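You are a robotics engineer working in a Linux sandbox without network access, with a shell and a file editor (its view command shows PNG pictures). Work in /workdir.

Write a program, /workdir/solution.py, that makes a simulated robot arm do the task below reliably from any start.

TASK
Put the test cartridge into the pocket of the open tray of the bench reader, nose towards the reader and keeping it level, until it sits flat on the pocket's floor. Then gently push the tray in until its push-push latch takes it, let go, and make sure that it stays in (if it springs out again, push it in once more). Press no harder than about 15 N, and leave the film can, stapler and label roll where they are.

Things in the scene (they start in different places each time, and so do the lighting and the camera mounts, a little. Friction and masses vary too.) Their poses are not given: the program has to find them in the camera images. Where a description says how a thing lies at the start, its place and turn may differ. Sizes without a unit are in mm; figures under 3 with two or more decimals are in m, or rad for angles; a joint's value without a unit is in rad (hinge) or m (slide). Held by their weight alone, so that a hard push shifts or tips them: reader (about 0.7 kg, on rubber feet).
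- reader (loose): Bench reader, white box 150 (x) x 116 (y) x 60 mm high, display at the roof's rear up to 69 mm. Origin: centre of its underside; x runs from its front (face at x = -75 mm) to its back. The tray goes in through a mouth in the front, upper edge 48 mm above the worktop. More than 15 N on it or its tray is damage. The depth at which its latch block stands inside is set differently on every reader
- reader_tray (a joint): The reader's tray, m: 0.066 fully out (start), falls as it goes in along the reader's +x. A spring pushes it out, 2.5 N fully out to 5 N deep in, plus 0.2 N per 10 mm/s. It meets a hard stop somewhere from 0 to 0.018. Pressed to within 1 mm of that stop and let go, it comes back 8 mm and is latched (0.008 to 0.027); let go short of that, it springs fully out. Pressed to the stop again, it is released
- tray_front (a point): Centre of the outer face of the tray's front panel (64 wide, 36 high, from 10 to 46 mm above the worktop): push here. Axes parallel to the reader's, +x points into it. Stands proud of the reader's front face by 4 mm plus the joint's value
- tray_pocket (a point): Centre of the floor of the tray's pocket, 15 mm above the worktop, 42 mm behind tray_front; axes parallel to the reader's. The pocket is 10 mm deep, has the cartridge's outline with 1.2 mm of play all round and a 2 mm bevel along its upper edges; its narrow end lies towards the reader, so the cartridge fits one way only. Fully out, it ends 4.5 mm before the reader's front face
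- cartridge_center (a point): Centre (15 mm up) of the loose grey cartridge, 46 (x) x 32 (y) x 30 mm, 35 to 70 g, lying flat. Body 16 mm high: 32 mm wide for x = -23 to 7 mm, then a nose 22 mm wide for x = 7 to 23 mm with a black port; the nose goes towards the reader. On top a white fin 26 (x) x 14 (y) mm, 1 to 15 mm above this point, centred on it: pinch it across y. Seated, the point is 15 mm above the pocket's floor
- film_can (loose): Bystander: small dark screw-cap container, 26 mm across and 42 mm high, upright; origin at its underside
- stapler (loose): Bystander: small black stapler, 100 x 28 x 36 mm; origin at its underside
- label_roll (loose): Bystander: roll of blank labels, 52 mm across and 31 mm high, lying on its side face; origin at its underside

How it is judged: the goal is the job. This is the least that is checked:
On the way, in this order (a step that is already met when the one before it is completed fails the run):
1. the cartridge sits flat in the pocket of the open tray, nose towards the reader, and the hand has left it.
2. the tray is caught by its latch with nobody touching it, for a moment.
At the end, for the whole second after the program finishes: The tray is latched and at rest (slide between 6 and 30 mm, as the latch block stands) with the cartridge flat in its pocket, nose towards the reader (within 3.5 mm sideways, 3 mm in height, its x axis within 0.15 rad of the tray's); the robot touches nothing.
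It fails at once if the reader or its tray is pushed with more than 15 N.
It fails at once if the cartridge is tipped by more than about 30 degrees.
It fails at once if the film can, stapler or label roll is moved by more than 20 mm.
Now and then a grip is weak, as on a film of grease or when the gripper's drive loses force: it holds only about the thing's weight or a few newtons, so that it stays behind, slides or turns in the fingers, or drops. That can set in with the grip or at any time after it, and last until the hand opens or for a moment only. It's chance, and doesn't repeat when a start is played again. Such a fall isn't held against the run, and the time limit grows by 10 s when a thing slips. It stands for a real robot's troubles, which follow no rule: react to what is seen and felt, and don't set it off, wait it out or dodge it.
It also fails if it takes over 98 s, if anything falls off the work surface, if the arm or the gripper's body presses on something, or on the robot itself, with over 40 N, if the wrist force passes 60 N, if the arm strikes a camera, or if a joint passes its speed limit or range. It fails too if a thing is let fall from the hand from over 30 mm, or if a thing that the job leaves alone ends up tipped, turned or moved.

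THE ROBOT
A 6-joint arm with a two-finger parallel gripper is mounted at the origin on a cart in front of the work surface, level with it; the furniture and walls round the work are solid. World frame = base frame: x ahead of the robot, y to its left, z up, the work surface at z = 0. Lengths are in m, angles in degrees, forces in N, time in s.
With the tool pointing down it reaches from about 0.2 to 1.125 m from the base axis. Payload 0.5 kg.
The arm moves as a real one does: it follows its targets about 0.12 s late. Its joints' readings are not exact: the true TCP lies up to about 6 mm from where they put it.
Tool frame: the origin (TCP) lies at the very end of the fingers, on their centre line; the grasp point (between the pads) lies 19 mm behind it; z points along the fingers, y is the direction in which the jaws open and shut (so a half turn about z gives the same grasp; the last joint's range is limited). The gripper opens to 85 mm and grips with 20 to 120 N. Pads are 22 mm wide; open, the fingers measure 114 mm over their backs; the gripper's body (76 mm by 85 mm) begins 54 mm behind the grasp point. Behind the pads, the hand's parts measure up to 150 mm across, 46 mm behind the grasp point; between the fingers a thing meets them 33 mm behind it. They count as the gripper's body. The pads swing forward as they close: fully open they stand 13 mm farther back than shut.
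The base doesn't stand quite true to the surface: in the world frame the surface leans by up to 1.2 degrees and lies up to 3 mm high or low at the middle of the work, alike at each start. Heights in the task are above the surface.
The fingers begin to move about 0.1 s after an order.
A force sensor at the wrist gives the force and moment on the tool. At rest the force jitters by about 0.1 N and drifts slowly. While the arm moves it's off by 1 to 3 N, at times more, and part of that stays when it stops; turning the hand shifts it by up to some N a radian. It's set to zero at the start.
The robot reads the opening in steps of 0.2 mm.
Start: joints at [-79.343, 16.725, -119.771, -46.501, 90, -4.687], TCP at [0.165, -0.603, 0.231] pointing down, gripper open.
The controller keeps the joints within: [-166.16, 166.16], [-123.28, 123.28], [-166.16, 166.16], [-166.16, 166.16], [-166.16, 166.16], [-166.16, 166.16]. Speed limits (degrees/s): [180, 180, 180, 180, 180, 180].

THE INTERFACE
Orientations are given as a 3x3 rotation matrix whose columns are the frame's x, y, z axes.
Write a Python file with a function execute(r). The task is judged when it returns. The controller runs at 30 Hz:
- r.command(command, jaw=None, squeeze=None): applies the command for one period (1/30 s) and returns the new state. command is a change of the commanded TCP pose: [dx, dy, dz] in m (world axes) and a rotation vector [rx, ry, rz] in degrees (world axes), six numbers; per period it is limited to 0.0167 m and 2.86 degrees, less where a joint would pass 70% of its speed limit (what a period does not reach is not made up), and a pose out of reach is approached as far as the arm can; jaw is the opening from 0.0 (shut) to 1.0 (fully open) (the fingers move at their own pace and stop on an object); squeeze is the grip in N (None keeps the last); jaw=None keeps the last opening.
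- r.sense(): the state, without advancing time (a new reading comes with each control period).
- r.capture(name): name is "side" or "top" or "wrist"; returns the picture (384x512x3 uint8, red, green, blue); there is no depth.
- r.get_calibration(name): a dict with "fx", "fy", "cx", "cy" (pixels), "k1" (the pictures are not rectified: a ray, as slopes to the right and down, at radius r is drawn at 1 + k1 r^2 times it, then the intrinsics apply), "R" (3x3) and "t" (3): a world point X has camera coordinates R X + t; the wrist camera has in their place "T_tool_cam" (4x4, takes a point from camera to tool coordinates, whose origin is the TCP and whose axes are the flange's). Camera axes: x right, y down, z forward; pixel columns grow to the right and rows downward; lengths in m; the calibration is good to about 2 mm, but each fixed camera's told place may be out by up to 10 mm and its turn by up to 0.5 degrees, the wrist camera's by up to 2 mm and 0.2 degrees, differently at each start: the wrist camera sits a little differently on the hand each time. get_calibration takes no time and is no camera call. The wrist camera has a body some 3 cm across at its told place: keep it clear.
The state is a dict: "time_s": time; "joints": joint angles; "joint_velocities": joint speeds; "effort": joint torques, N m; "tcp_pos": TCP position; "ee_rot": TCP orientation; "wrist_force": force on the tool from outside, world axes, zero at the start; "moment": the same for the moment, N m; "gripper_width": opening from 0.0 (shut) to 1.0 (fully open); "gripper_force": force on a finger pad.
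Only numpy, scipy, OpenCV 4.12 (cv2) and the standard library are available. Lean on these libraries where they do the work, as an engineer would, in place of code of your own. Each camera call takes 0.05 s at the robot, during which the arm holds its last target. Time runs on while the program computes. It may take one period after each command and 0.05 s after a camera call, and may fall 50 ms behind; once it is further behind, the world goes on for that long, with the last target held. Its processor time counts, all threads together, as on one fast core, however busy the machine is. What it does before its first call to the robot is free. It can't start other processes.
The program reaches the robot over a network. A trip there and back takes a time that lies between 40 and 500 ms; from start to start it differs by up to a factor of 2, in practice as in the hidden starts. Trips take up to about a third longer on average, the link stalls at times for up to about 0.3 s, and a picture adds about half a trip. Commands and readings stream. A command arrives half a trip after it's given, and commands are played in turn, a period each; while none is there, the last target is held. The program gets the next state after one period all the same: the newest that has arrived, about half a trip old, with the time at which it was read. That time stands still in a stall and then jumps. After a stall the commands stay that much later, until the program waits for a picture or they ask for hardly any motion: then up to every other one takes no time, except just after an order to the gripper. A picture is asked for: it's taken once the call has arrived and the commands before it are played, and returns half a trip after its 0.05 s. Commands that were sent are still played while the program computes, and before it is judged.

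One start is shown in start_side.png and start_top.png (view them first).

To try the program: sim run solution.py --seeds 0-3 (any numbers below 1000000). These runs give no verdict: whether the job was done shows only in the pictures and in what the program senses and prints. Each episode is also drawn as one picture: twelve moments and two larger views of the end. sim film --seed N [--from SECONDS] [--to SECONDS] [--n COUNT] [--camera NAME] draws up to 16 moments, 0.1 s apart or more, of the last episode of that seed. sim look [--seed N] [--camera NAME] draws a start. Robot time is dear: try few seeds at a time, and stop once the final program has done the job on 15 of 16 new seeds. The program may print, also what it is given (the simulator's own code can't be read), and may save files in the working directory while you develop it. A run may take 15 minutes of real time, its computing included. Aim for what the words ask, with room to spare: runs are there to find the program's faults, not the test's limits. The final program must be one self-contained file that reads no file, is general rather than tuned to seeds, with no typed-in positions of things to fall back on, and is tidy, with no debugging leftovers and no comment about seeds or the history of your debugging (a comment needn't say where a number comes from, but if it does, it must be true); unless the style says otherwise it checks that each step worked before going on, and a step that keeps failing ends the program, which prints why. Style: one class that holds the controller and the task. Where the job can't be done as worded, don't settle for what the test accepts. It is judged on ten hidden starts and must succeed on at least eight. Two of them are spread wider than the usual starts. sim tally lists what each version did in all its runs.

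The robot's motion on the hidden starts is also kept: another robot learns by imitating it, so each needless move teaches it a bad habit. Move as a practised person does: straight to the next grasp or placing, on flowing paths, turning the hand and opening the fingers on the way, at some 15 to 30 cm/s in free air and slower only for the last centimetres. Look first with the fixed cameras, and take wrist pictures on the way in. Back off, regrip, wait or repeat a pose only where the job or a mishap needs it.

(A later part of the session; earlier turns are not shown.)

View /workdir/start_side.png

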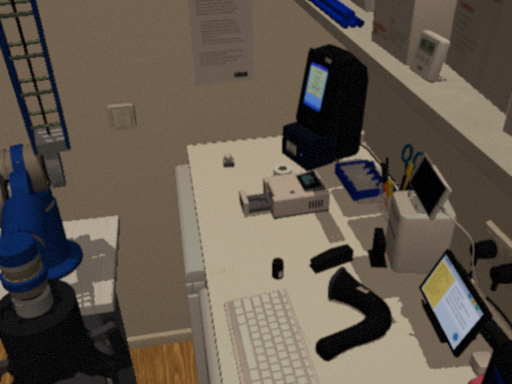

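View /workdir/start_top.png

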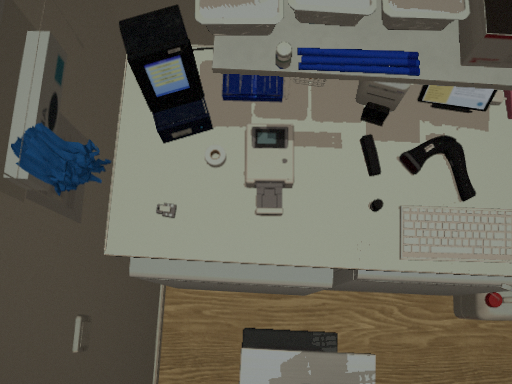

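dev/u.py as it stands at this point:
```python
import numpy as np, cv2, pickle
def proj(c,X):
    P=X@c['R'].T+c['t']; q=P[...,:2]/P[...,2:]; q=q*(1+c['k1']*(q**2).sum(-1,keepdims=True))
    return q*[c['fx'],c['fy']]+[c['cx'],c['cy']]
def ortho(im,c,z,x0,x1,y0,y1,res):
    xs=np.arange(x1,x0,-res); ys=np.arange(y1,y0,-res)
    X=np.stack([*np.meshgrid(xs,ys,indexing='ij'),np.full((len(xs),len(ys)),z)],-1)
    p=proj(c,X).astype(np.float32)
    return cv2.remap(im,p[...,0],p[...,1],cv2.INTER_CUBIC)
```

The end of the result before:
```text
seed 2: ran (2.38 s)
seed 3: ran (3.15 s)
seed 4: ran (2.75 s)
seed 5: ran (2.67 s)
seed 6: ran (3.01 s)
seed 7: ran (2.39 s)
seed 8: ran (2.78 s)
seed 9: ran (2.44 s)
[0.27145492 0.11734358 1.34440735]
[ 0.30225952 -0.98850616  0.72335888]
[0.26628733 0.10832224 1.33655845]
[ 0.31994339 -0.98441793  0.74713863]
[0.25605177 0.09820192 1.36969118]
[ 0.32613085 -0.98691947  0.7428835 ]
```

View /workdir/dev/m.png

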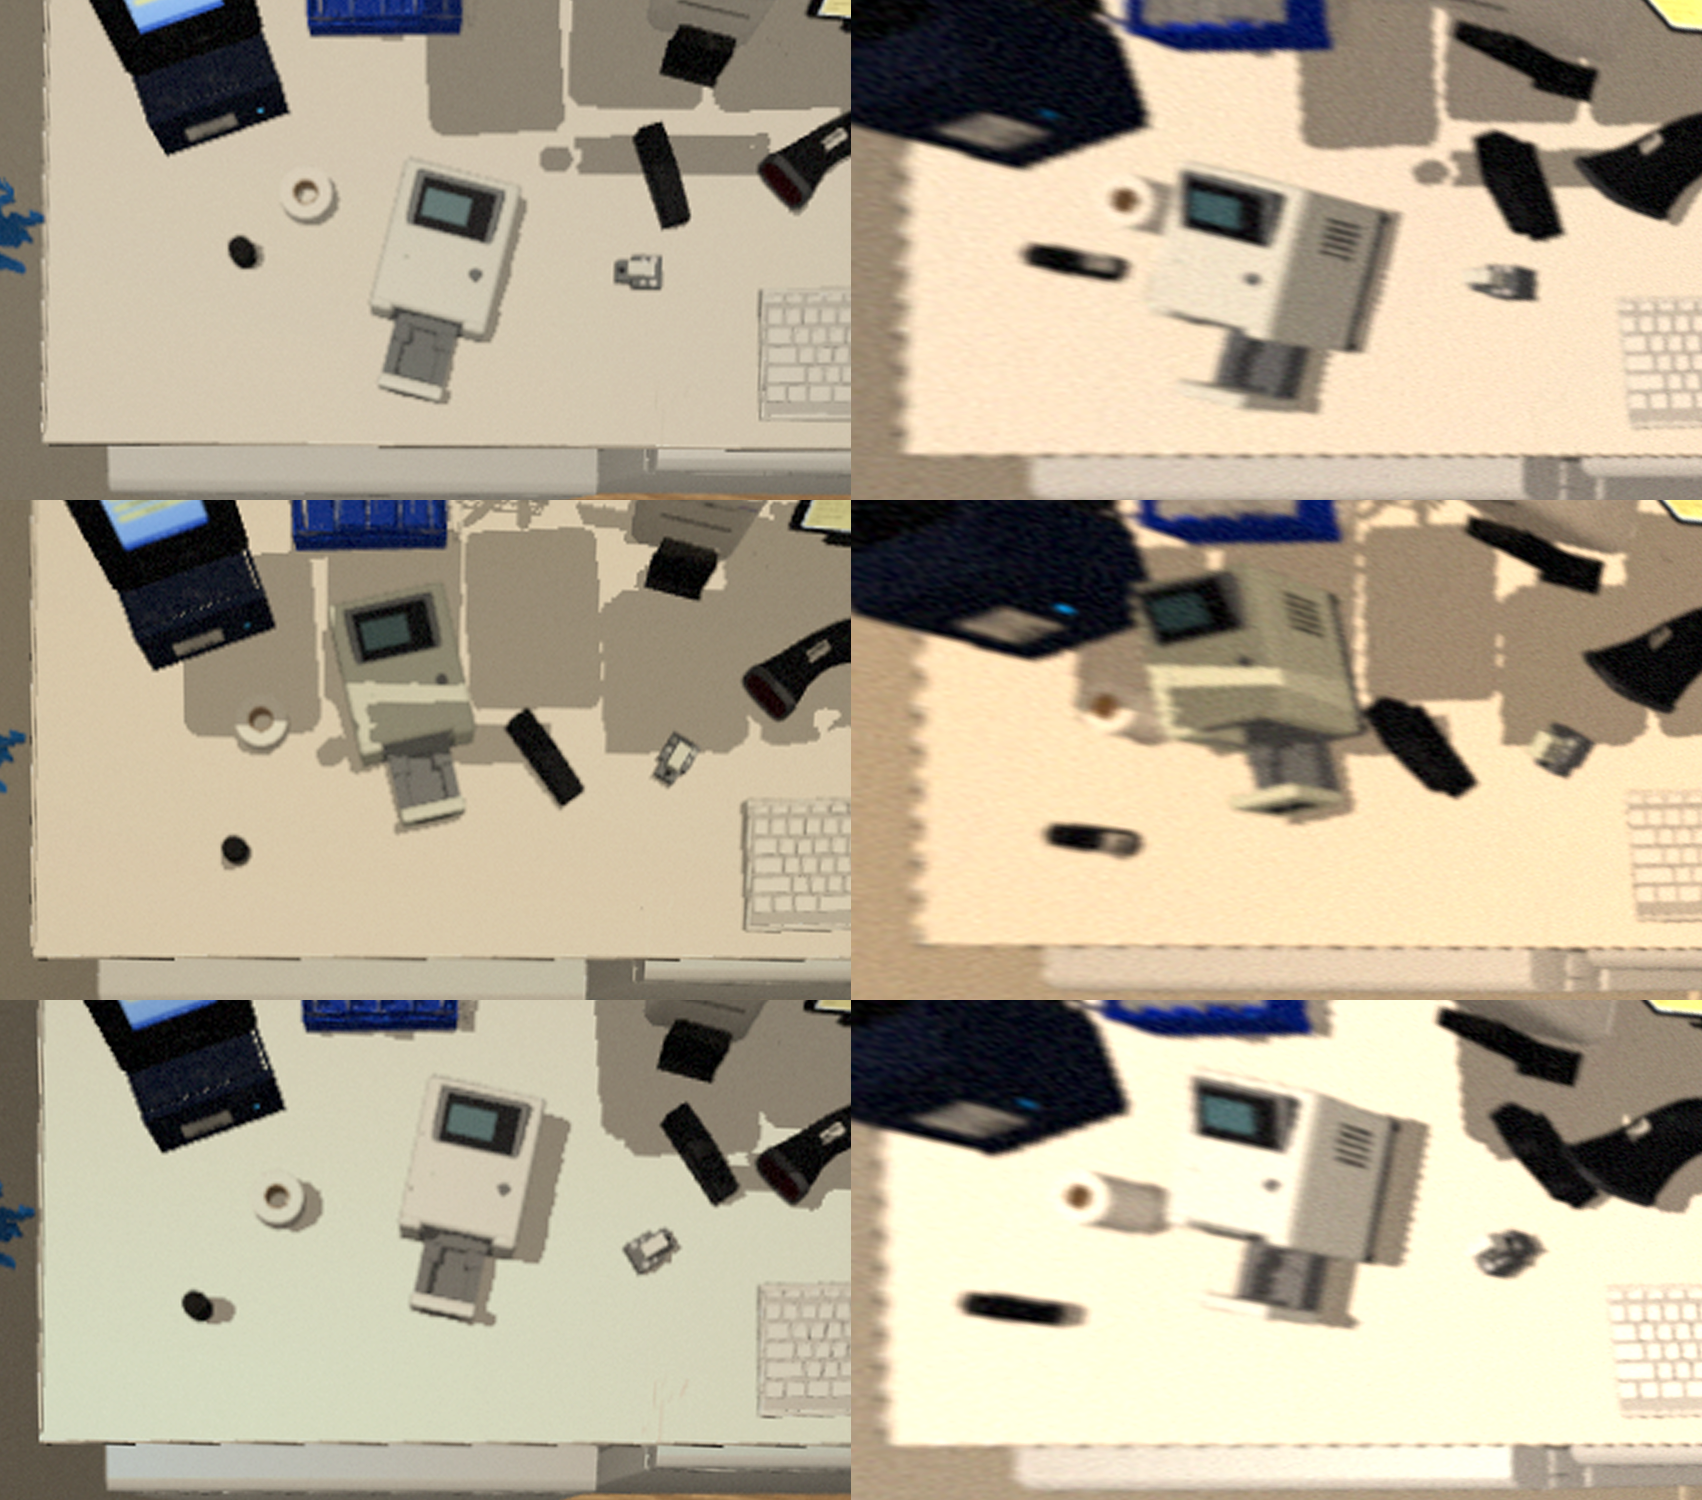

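```bash
cd /workdir; cat > dev/survey.py <<'E'
import numpy as np, cv2, pickle
from scipy.spatial.transform import Rotation as Rot
def ori(yaw,tilt=0):
    return Rot.from_euler('z',yaw,degrees=True)*Rot.from_euler('y',-tilt,degrees=True)*Rot.from_euler('x',180,degrees=True)
def execute(r):
    s=r.sense(); P=s['tcp_pos'].copy(); R=Rot.from_matrix(s['ee_rot']); out=[]; log=[]
    def go(p,yaw,tilt=0,jaw=None):
        nonlocal P,R
        p=np.array(p); rv=(ori(yaw,tilt)*R.inv()).as_rotvec(degrees=True)
        n=int(30*max(0.5,1.6*np.linalg.norm(p-P)/0.3,1.6*np.linalg.norm(rv)/80))
        u=np.linspace(0,1,n+1); u=u*u*(3-2*u)
        for d in np.diff(u): log.append(r.command(np.r_[(p-P)*d,rv*d],jaw=jaw))
        P=p;R=ori(yaw,tilt)
        im0=r.capture('wrist'); s0=r.sense()
        for i in range(6): log.append(r.command(np.zeros(6)))
        im=r.capture('wrist'); s=r.sense()
        out.append((im,s)); print(round(s0['time_s'],2),np.round((s0['tcp_pos']-P)*1e3,2),np.round((s['tcp_pos']-P)*1e3,2),np.round(s['joints']),np.round(s['wrist_force'],1),s['gripper_width'])
    go([0.50,-0.09,0.11],0,jaw=0.5)
    go([0.528,-0.12,0.06],90)
    go([0.528,-0.09,0.06],90)
    go([0.50,-0.09,0.06],0,jaw=1)
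    go([0.528,-0.06,0.06],-90)
    go([0.46,-0.09,0.06],0,25)
    go([0.40,0.14,0.12],-15)
    go([0.39,0.145,0.07],-15,jaw=0.17)
    go([0.448,0.13,0.09],-15,jaw=1)
    go([0.49,0.12,0.13],-15)
    go([0.44,0.08,0.10],70)
    go([0.45,0.18,0.10],-100)
    go([0.39,0.145,0.07],-15,25)
    go([0.38,0.145,0.05],-15,40,jaw=0)
    pickle.dump((out,r.get_calibration('wrist'),log),open('/workdir/dev/survey0.pkl','wb'))
E
sim run dev/survey.py --seeds 0; cd dev; python3 -c "
from u import *
o,c,l=pickle.load(open('survey0.pkl','rb'))
im=[i[0][...,::-1] for i in o]; im+= [im[0]*0]*2
cv2.imwrite('m.png',np.vstack([np.hstack(im[i:i+4]) for i in range(0,16,4)]))"
```

View /workdir/dev/m.png

```text
seed 0: ran (36.83 s)
  peaks (forces smoothed over 0.04 s; joint_speed as a share of its limit): {'wrist_N': 1.32, 'joint_speed': 0.52}
  printed:
    3.59 [-0.24 -0.85  1.11] [ 0.12 -0.92  1.16] [ -16.   22. -139.  -72.   90.  -16.] [-1.3 -0.3 -0.1] 0.5000468384074941
    6.32 [0.87 2.16 1.16] [ 0.19 -0.97  1.17] [ -18.   31. -136.  -77.   90. -108.] [-0.6 -1.5  0.1] 0.5000468384074941
    7.78 [ 0.16 -1.14 -0.43] [ 0.06 -0.65  0.68] [ -15.   31. -136.  -77.   90. -105.] [-0.7 -2.1  0.1] 0.5000468384074941
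    10.57 [0.6  1.72 1.23] [ 0.11 -1.    1.24] [ -16.   30. -140.  -80.   90.  -16.] [-1.1 -0.4 -0.2] 1.0000936768149882
    13.34 [-1.14 -3.68  4.92] [ 0.09 -0.7   1.09] [ -12.   31. -137.  -78.   90.   78.] [ 0.2 -0.1  0.1] 1.0000936768149882
    16.11 [3.2  0.72 0.67] [ 0.19 -1.    1.16] [ -21.   47. -154. -134.   99.  -20.] [-0.9 -0.2 -0.4] 1.0000936768149882
    18.43 [-3.58 -3.84 -2.52] [-0.   -0.98  1.09] [  12.   16. -149.  -76.   90.   27.] [-1.  -0.6 -0.2] 1.0000936768149882
    19.91 [ 3.87 -0.05  4.71] [ 0.28 -0.81  1.3 ] [  13.   26. -151.  -88.   90.   28.] [-0.7 -0.3 -0.1] 0.1691334894613583
    21.43 [-2.94  0.46 -2.11] [ 0.05 -0.87  1.2 ] [  10.   24. -145.  -79.   90.   25.] [-0.9 -0.2 -0. ] 1.0000936768149882
    23.06 [ 0.29 -0.77  1.49] [-0.21 -0.9   1.14] [   8.   19. -139.  -68.   90.   23.] [-0.9 -0.3 -0.1] 1.0000936768149882
    25.92 [ 2.55 -0.72  4.71] [ 0.17 -0.86  1.14] [   4.   21. -147.  -78.   90.  -66.] [-0.8 -1.5 -0. ] 1.0000936768149882
    30.49 [-1.08 -1.68  0.71] [ 0.11 -0.82  1.19] [  16.   23. -142.  -75.   90.  116.] [ 0.3 -0.2  0.2] 1.0000936768149882
    33.33 [1.37 1.89 0.54] [ 0.3  -0.93  1.27] [  20.   47. -159. -137.   76.   33.] [-0.6 -0.2 -0.3] 1.0000936768149882
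    34.83 [4.68 2.55 4.37] [6.02 5.48 4.72] [  27.   66. -158. -166.   64.   35.] [-0.6 -0.5 -0.6] 0.0
seed 0 drawn, picture: /workdir/pics/film_11_0.png
1 run
```

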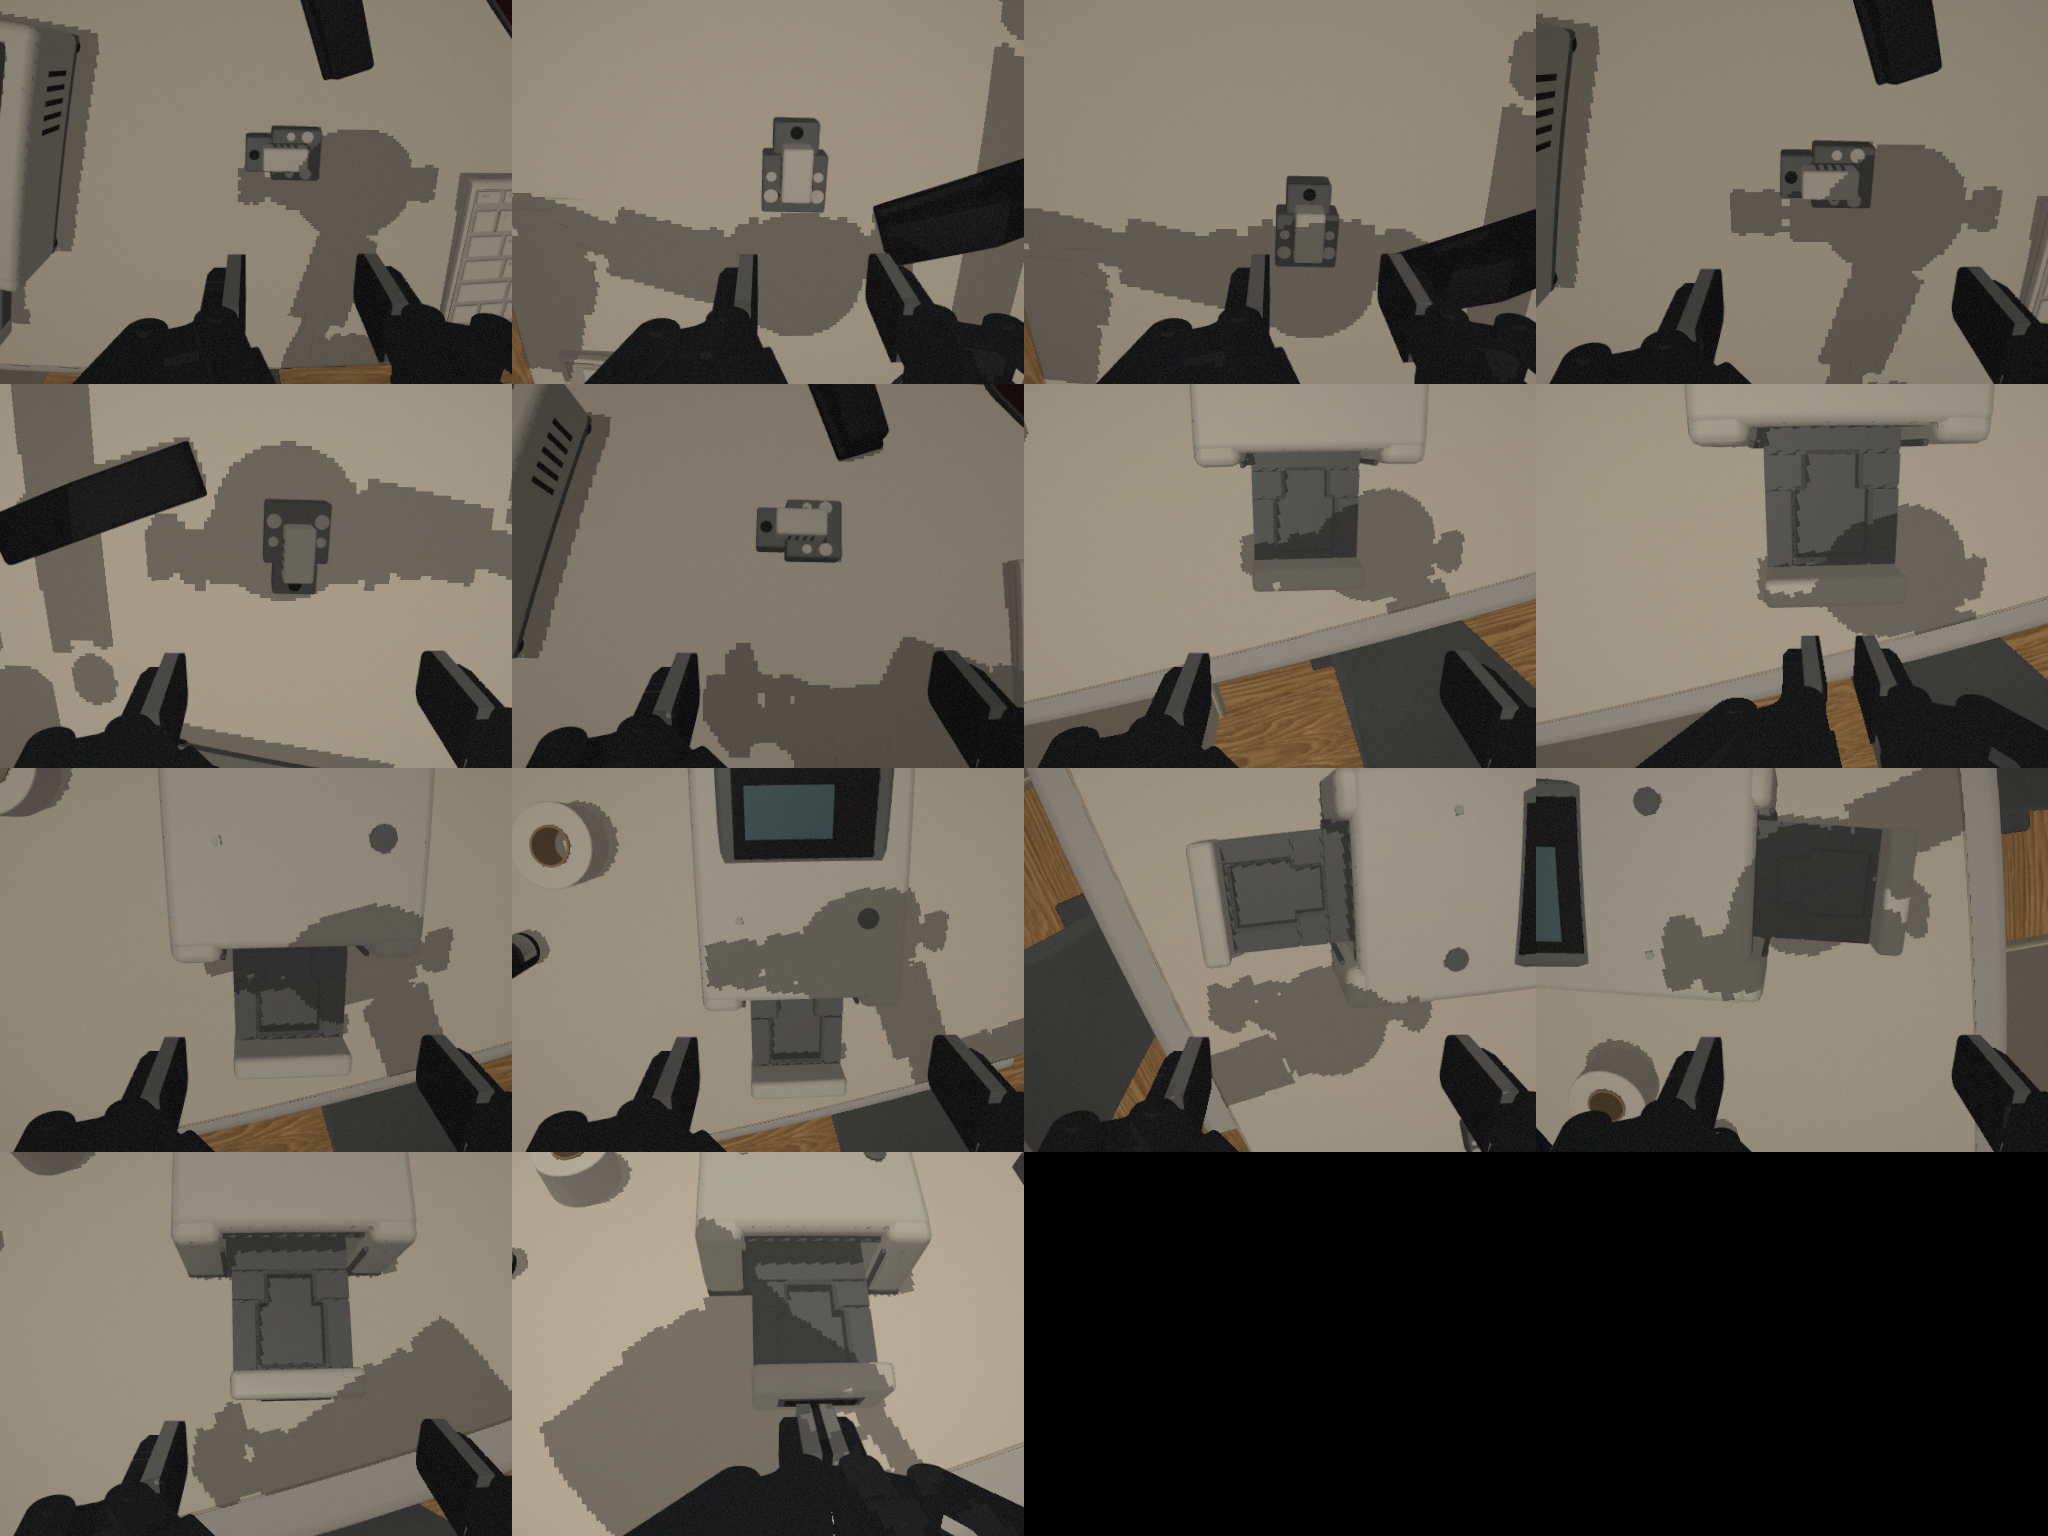

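```bash
cd /workdir/dev; python3 -c "
from u import *
o,c,l=pickle.load(open('survey0.pkl','rb'))
def cr(i,x,y,w,h,s): return cv2.convertScaleAbs(cv2.resize(o[i][0][y:y+h,x:x+w,::-1],None,fx=s,fy=s,interpolation=cv2.INTER_CUBIC),alpha=1.6)
cv2.imwrite('m.png',np.vstack([np.hstack([cr(1,220,105,120,120,5),cr(2,220,160,120,120,5),cr(3,230,115,120,120,5)]),np.hstack([cr(4,235,105,120,120,5),cr(5,225,90,120,120,5),cr(0,220,95,120,120,5)])]))
cv2.imwrite('m2.png',np.vstack([np.hstack([cr(7,140,0,330,240,3),cr(8,130,90,330,240,3)]),np.hstack([cr(12,130,30,330,240,3),cr(10,130,20,330,240,3)])]))
"
```

View /workdir/dev/m.png

View /workdir/dev/m2.png

View /workdir/pics/film_11_0.png

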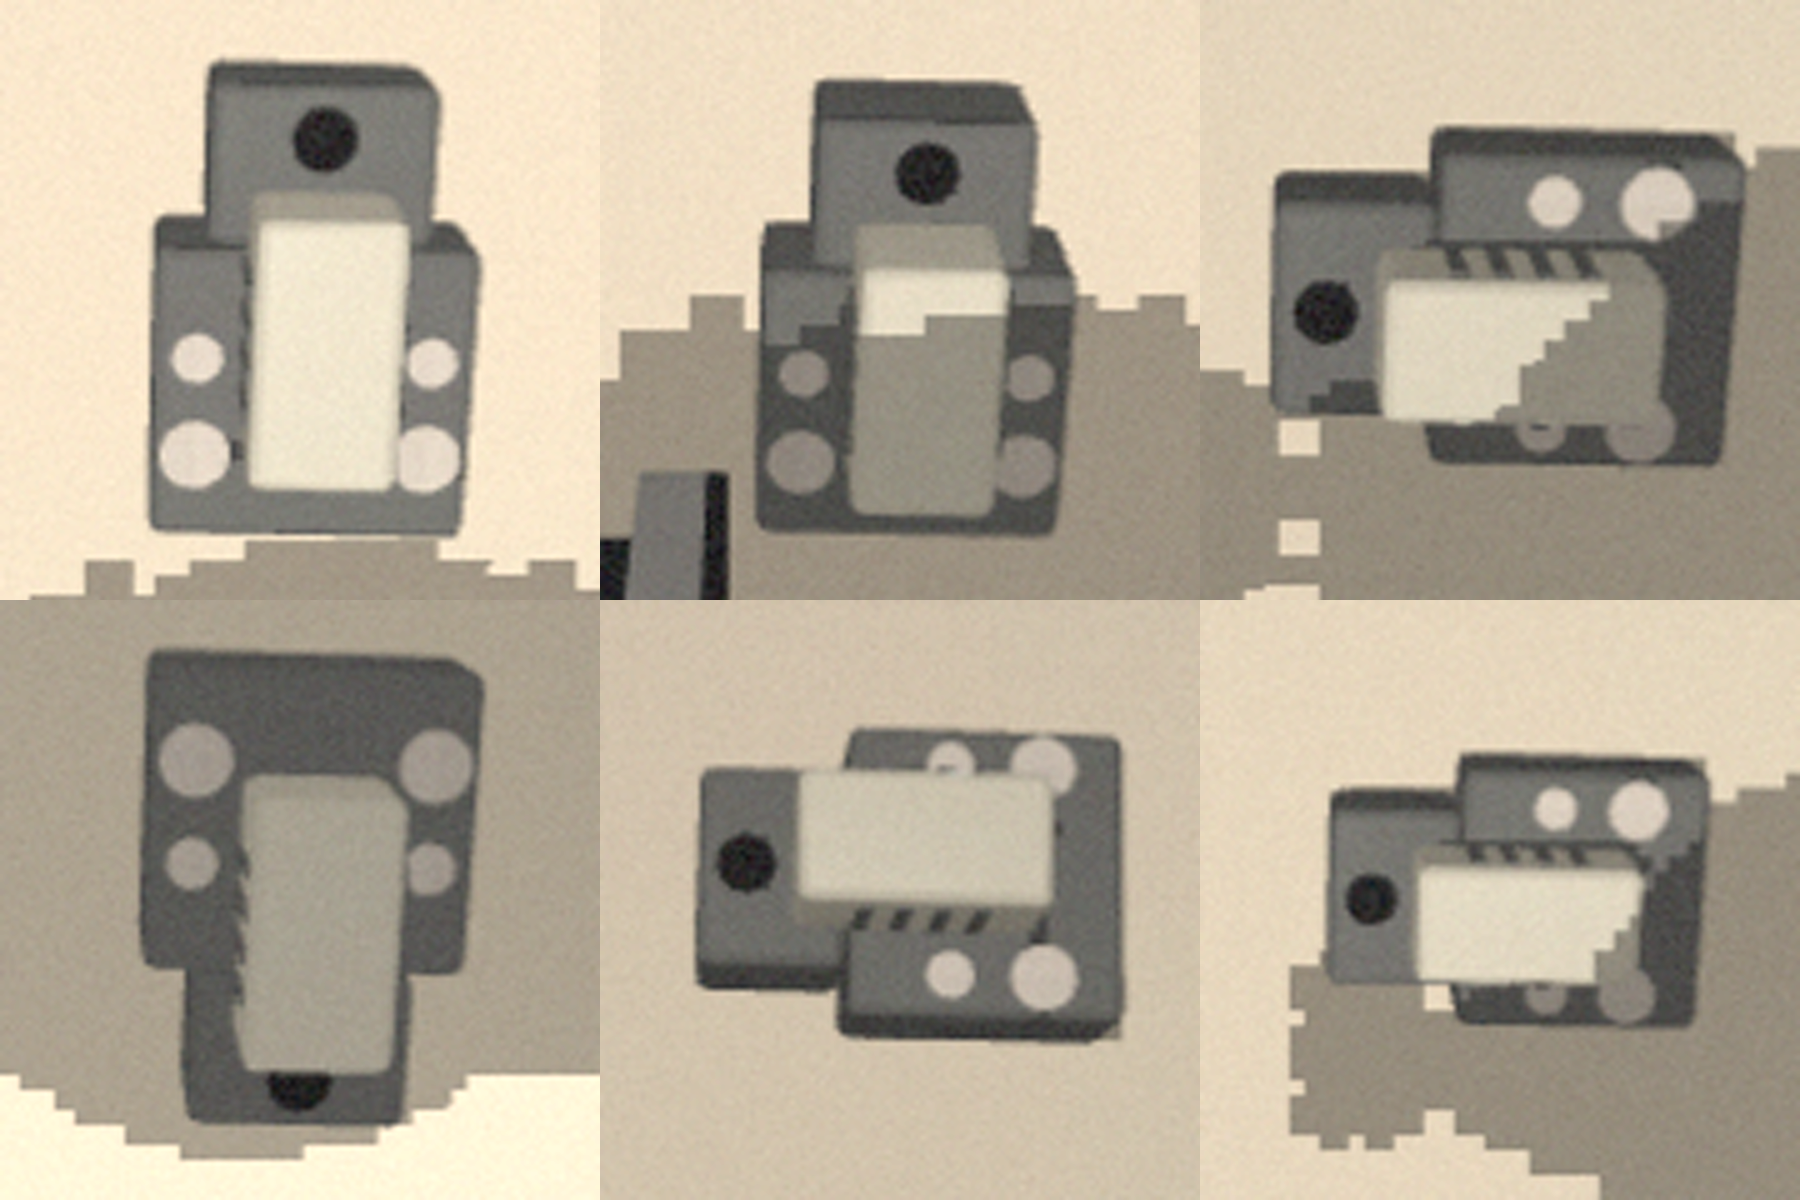

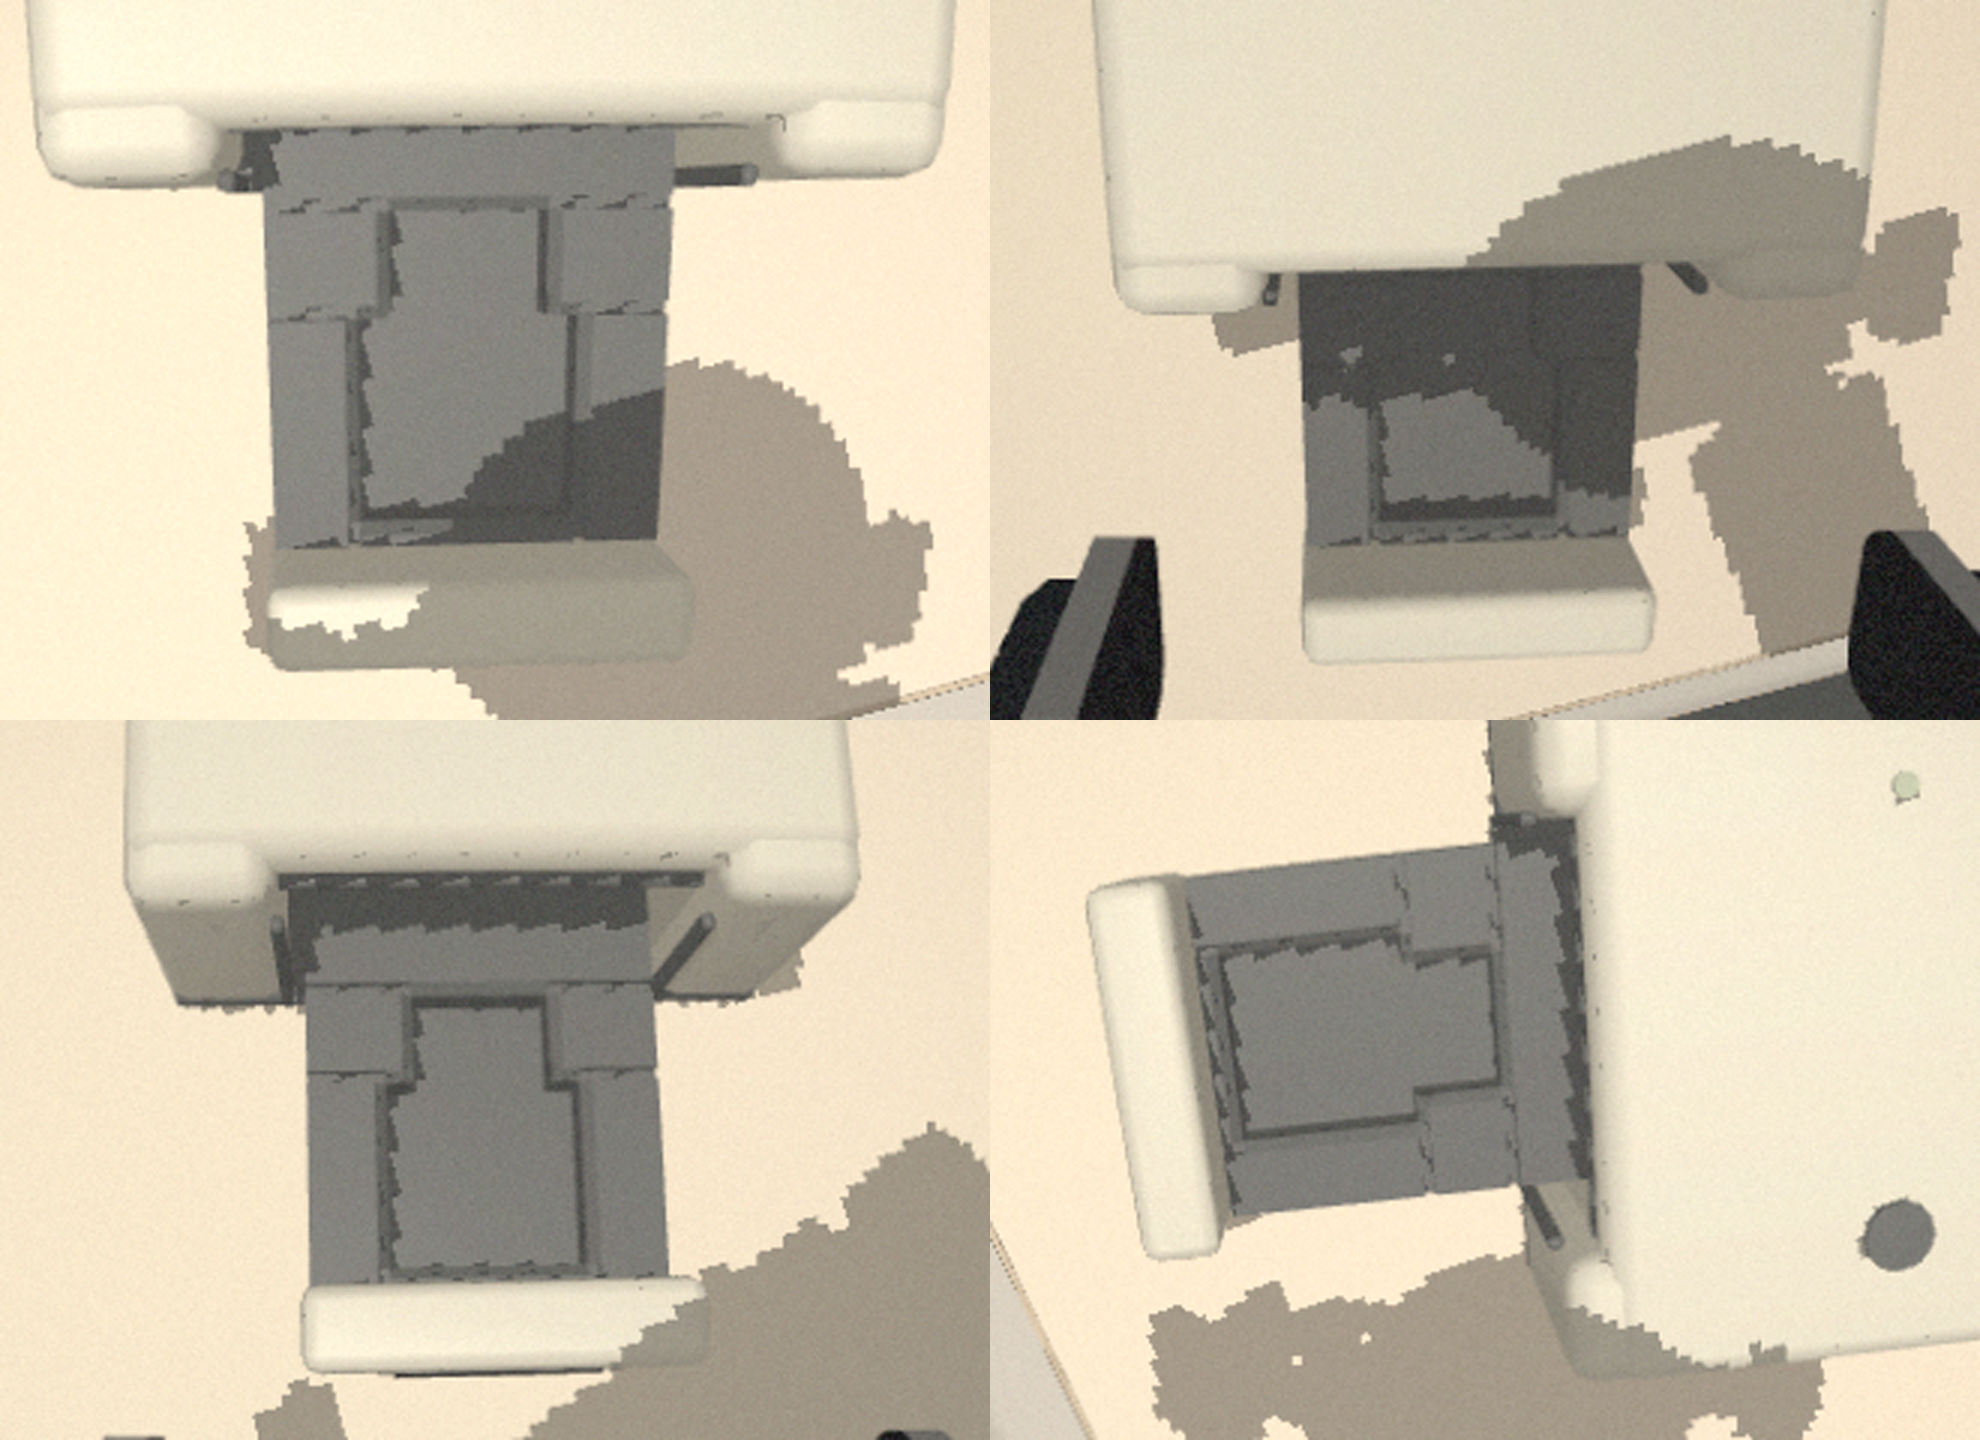

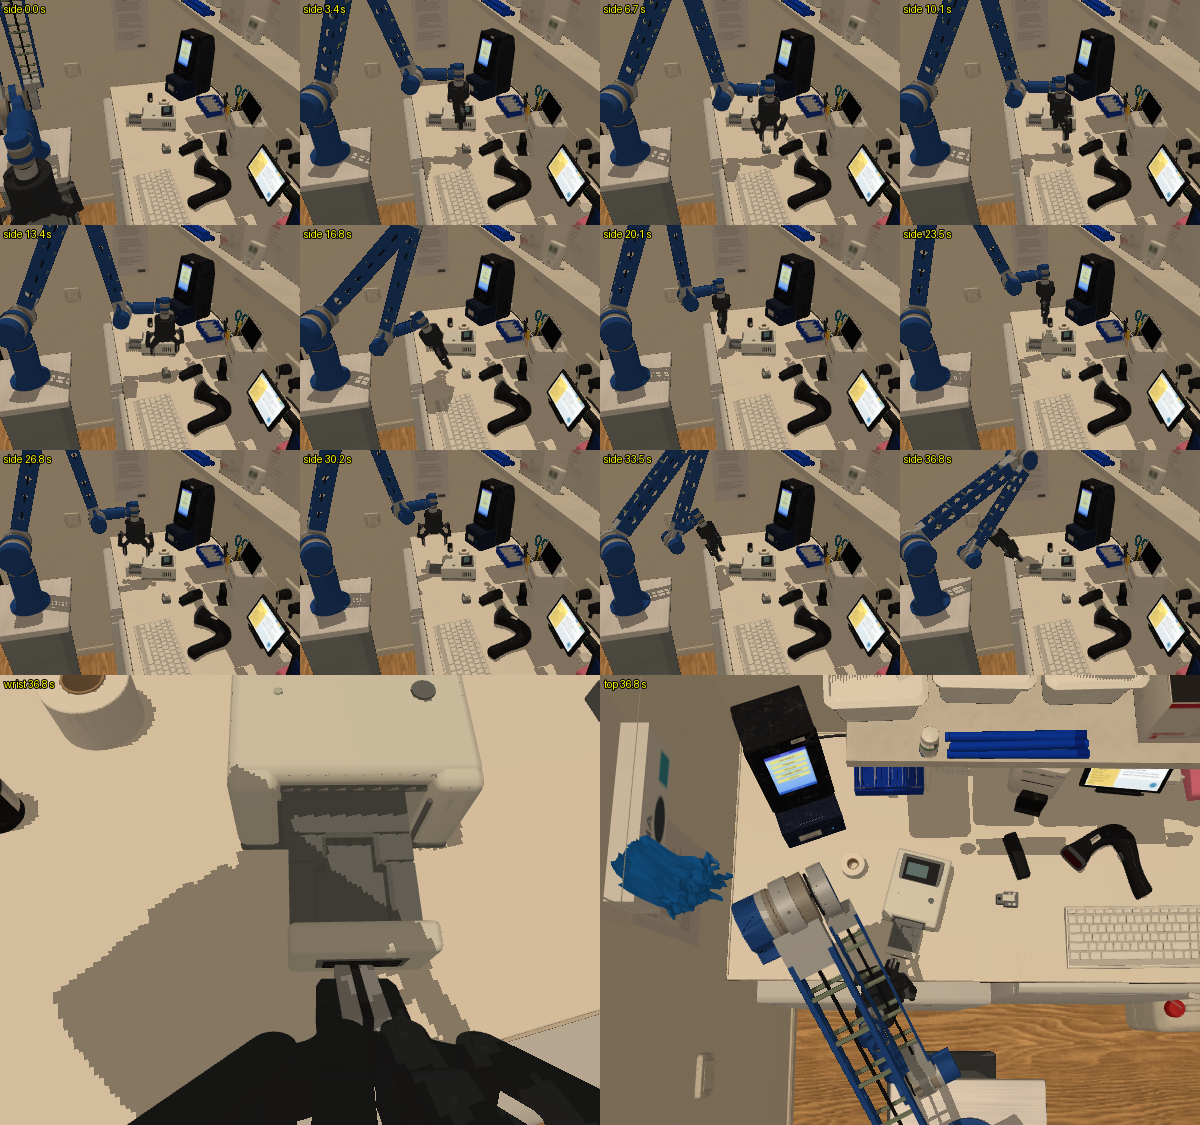

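```bash
cd /workdir/dev; cat >> u.py <<'E'
from scipy.spatial.transform import Rotation as Rot
def wcal(c,s):
    T=np.eye(4);T[:3,:3]=s['ee_rot'];T[:3,3]=s['tcp_pos'];T=np.linalg.inv(T@c['T_tool_cam'])
    return dict(c,R=T[:3,:3],t=T[:3,3])
def local(c,x,y,yaw):
    R=Rot.from_euler('z',yaw,degrees=True).as_matrix()
    return dict(c,R=c['R']@R,t=c['R']@[x,y,0]+c['t'])
def grid(im,x1,y1,res,step=0.01):
    im=cv2.convertScaleAbs(im[...,::-1],alpha=1.6)
    for k in range(-30,30):
        r=int(round((x1-k*step)/res)); cc=int(round((y1-k*step)/res))
        cv2.line(im,(0,r),(12,r),(0,0,255));cv2.putText(im,str(k*10),(13,r+4),0,0.35,(0,0,255))
        cv2.line(im,(cc,0),(cc,12),(0,0,255));cv2.putText(im,str(k*10),(cc-8,22),0,0.35,(0,0,255))
        for j in range(-30,30): cv2.circle(im,(int(round((y1-j*step)/res)),r),1,(0,0,255),-1)
    return im
E
python3 -c "
from u import *
o,c,l=pickle.load(open('survey0.pkl','rb'))
def f(i,z,x0,x1,w,res,p): return grid(ortho(o[i][0],local(wcal(c,o[i][1]),*p),z,x0,x1,-w,w,res),x1,w,res)
p=(0.448,0.13,-15)
cv2.imwrite('m.png',np.vstack([np.hstack([f(i,.025,-.06,.06,.07,.0002,p) for i in (7,12,10)]),np.hstack([f(i,.046,-.06,.06,.07,.0002,p) for i in (7,12,10)]),np.hstack([f(i,.06,.02,.14,.07,.0002,p) for i in (9,11,10)])]))
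p=(0.528,-0.09,90)
cv2.imwrite('m2.png',np.hstack([f(i,.016,-.04,.04,.03,.0001,p) for i in (1,4,5)]))
"
```

View /workdir/dev/m.png

View /workdir/dev/m2.png

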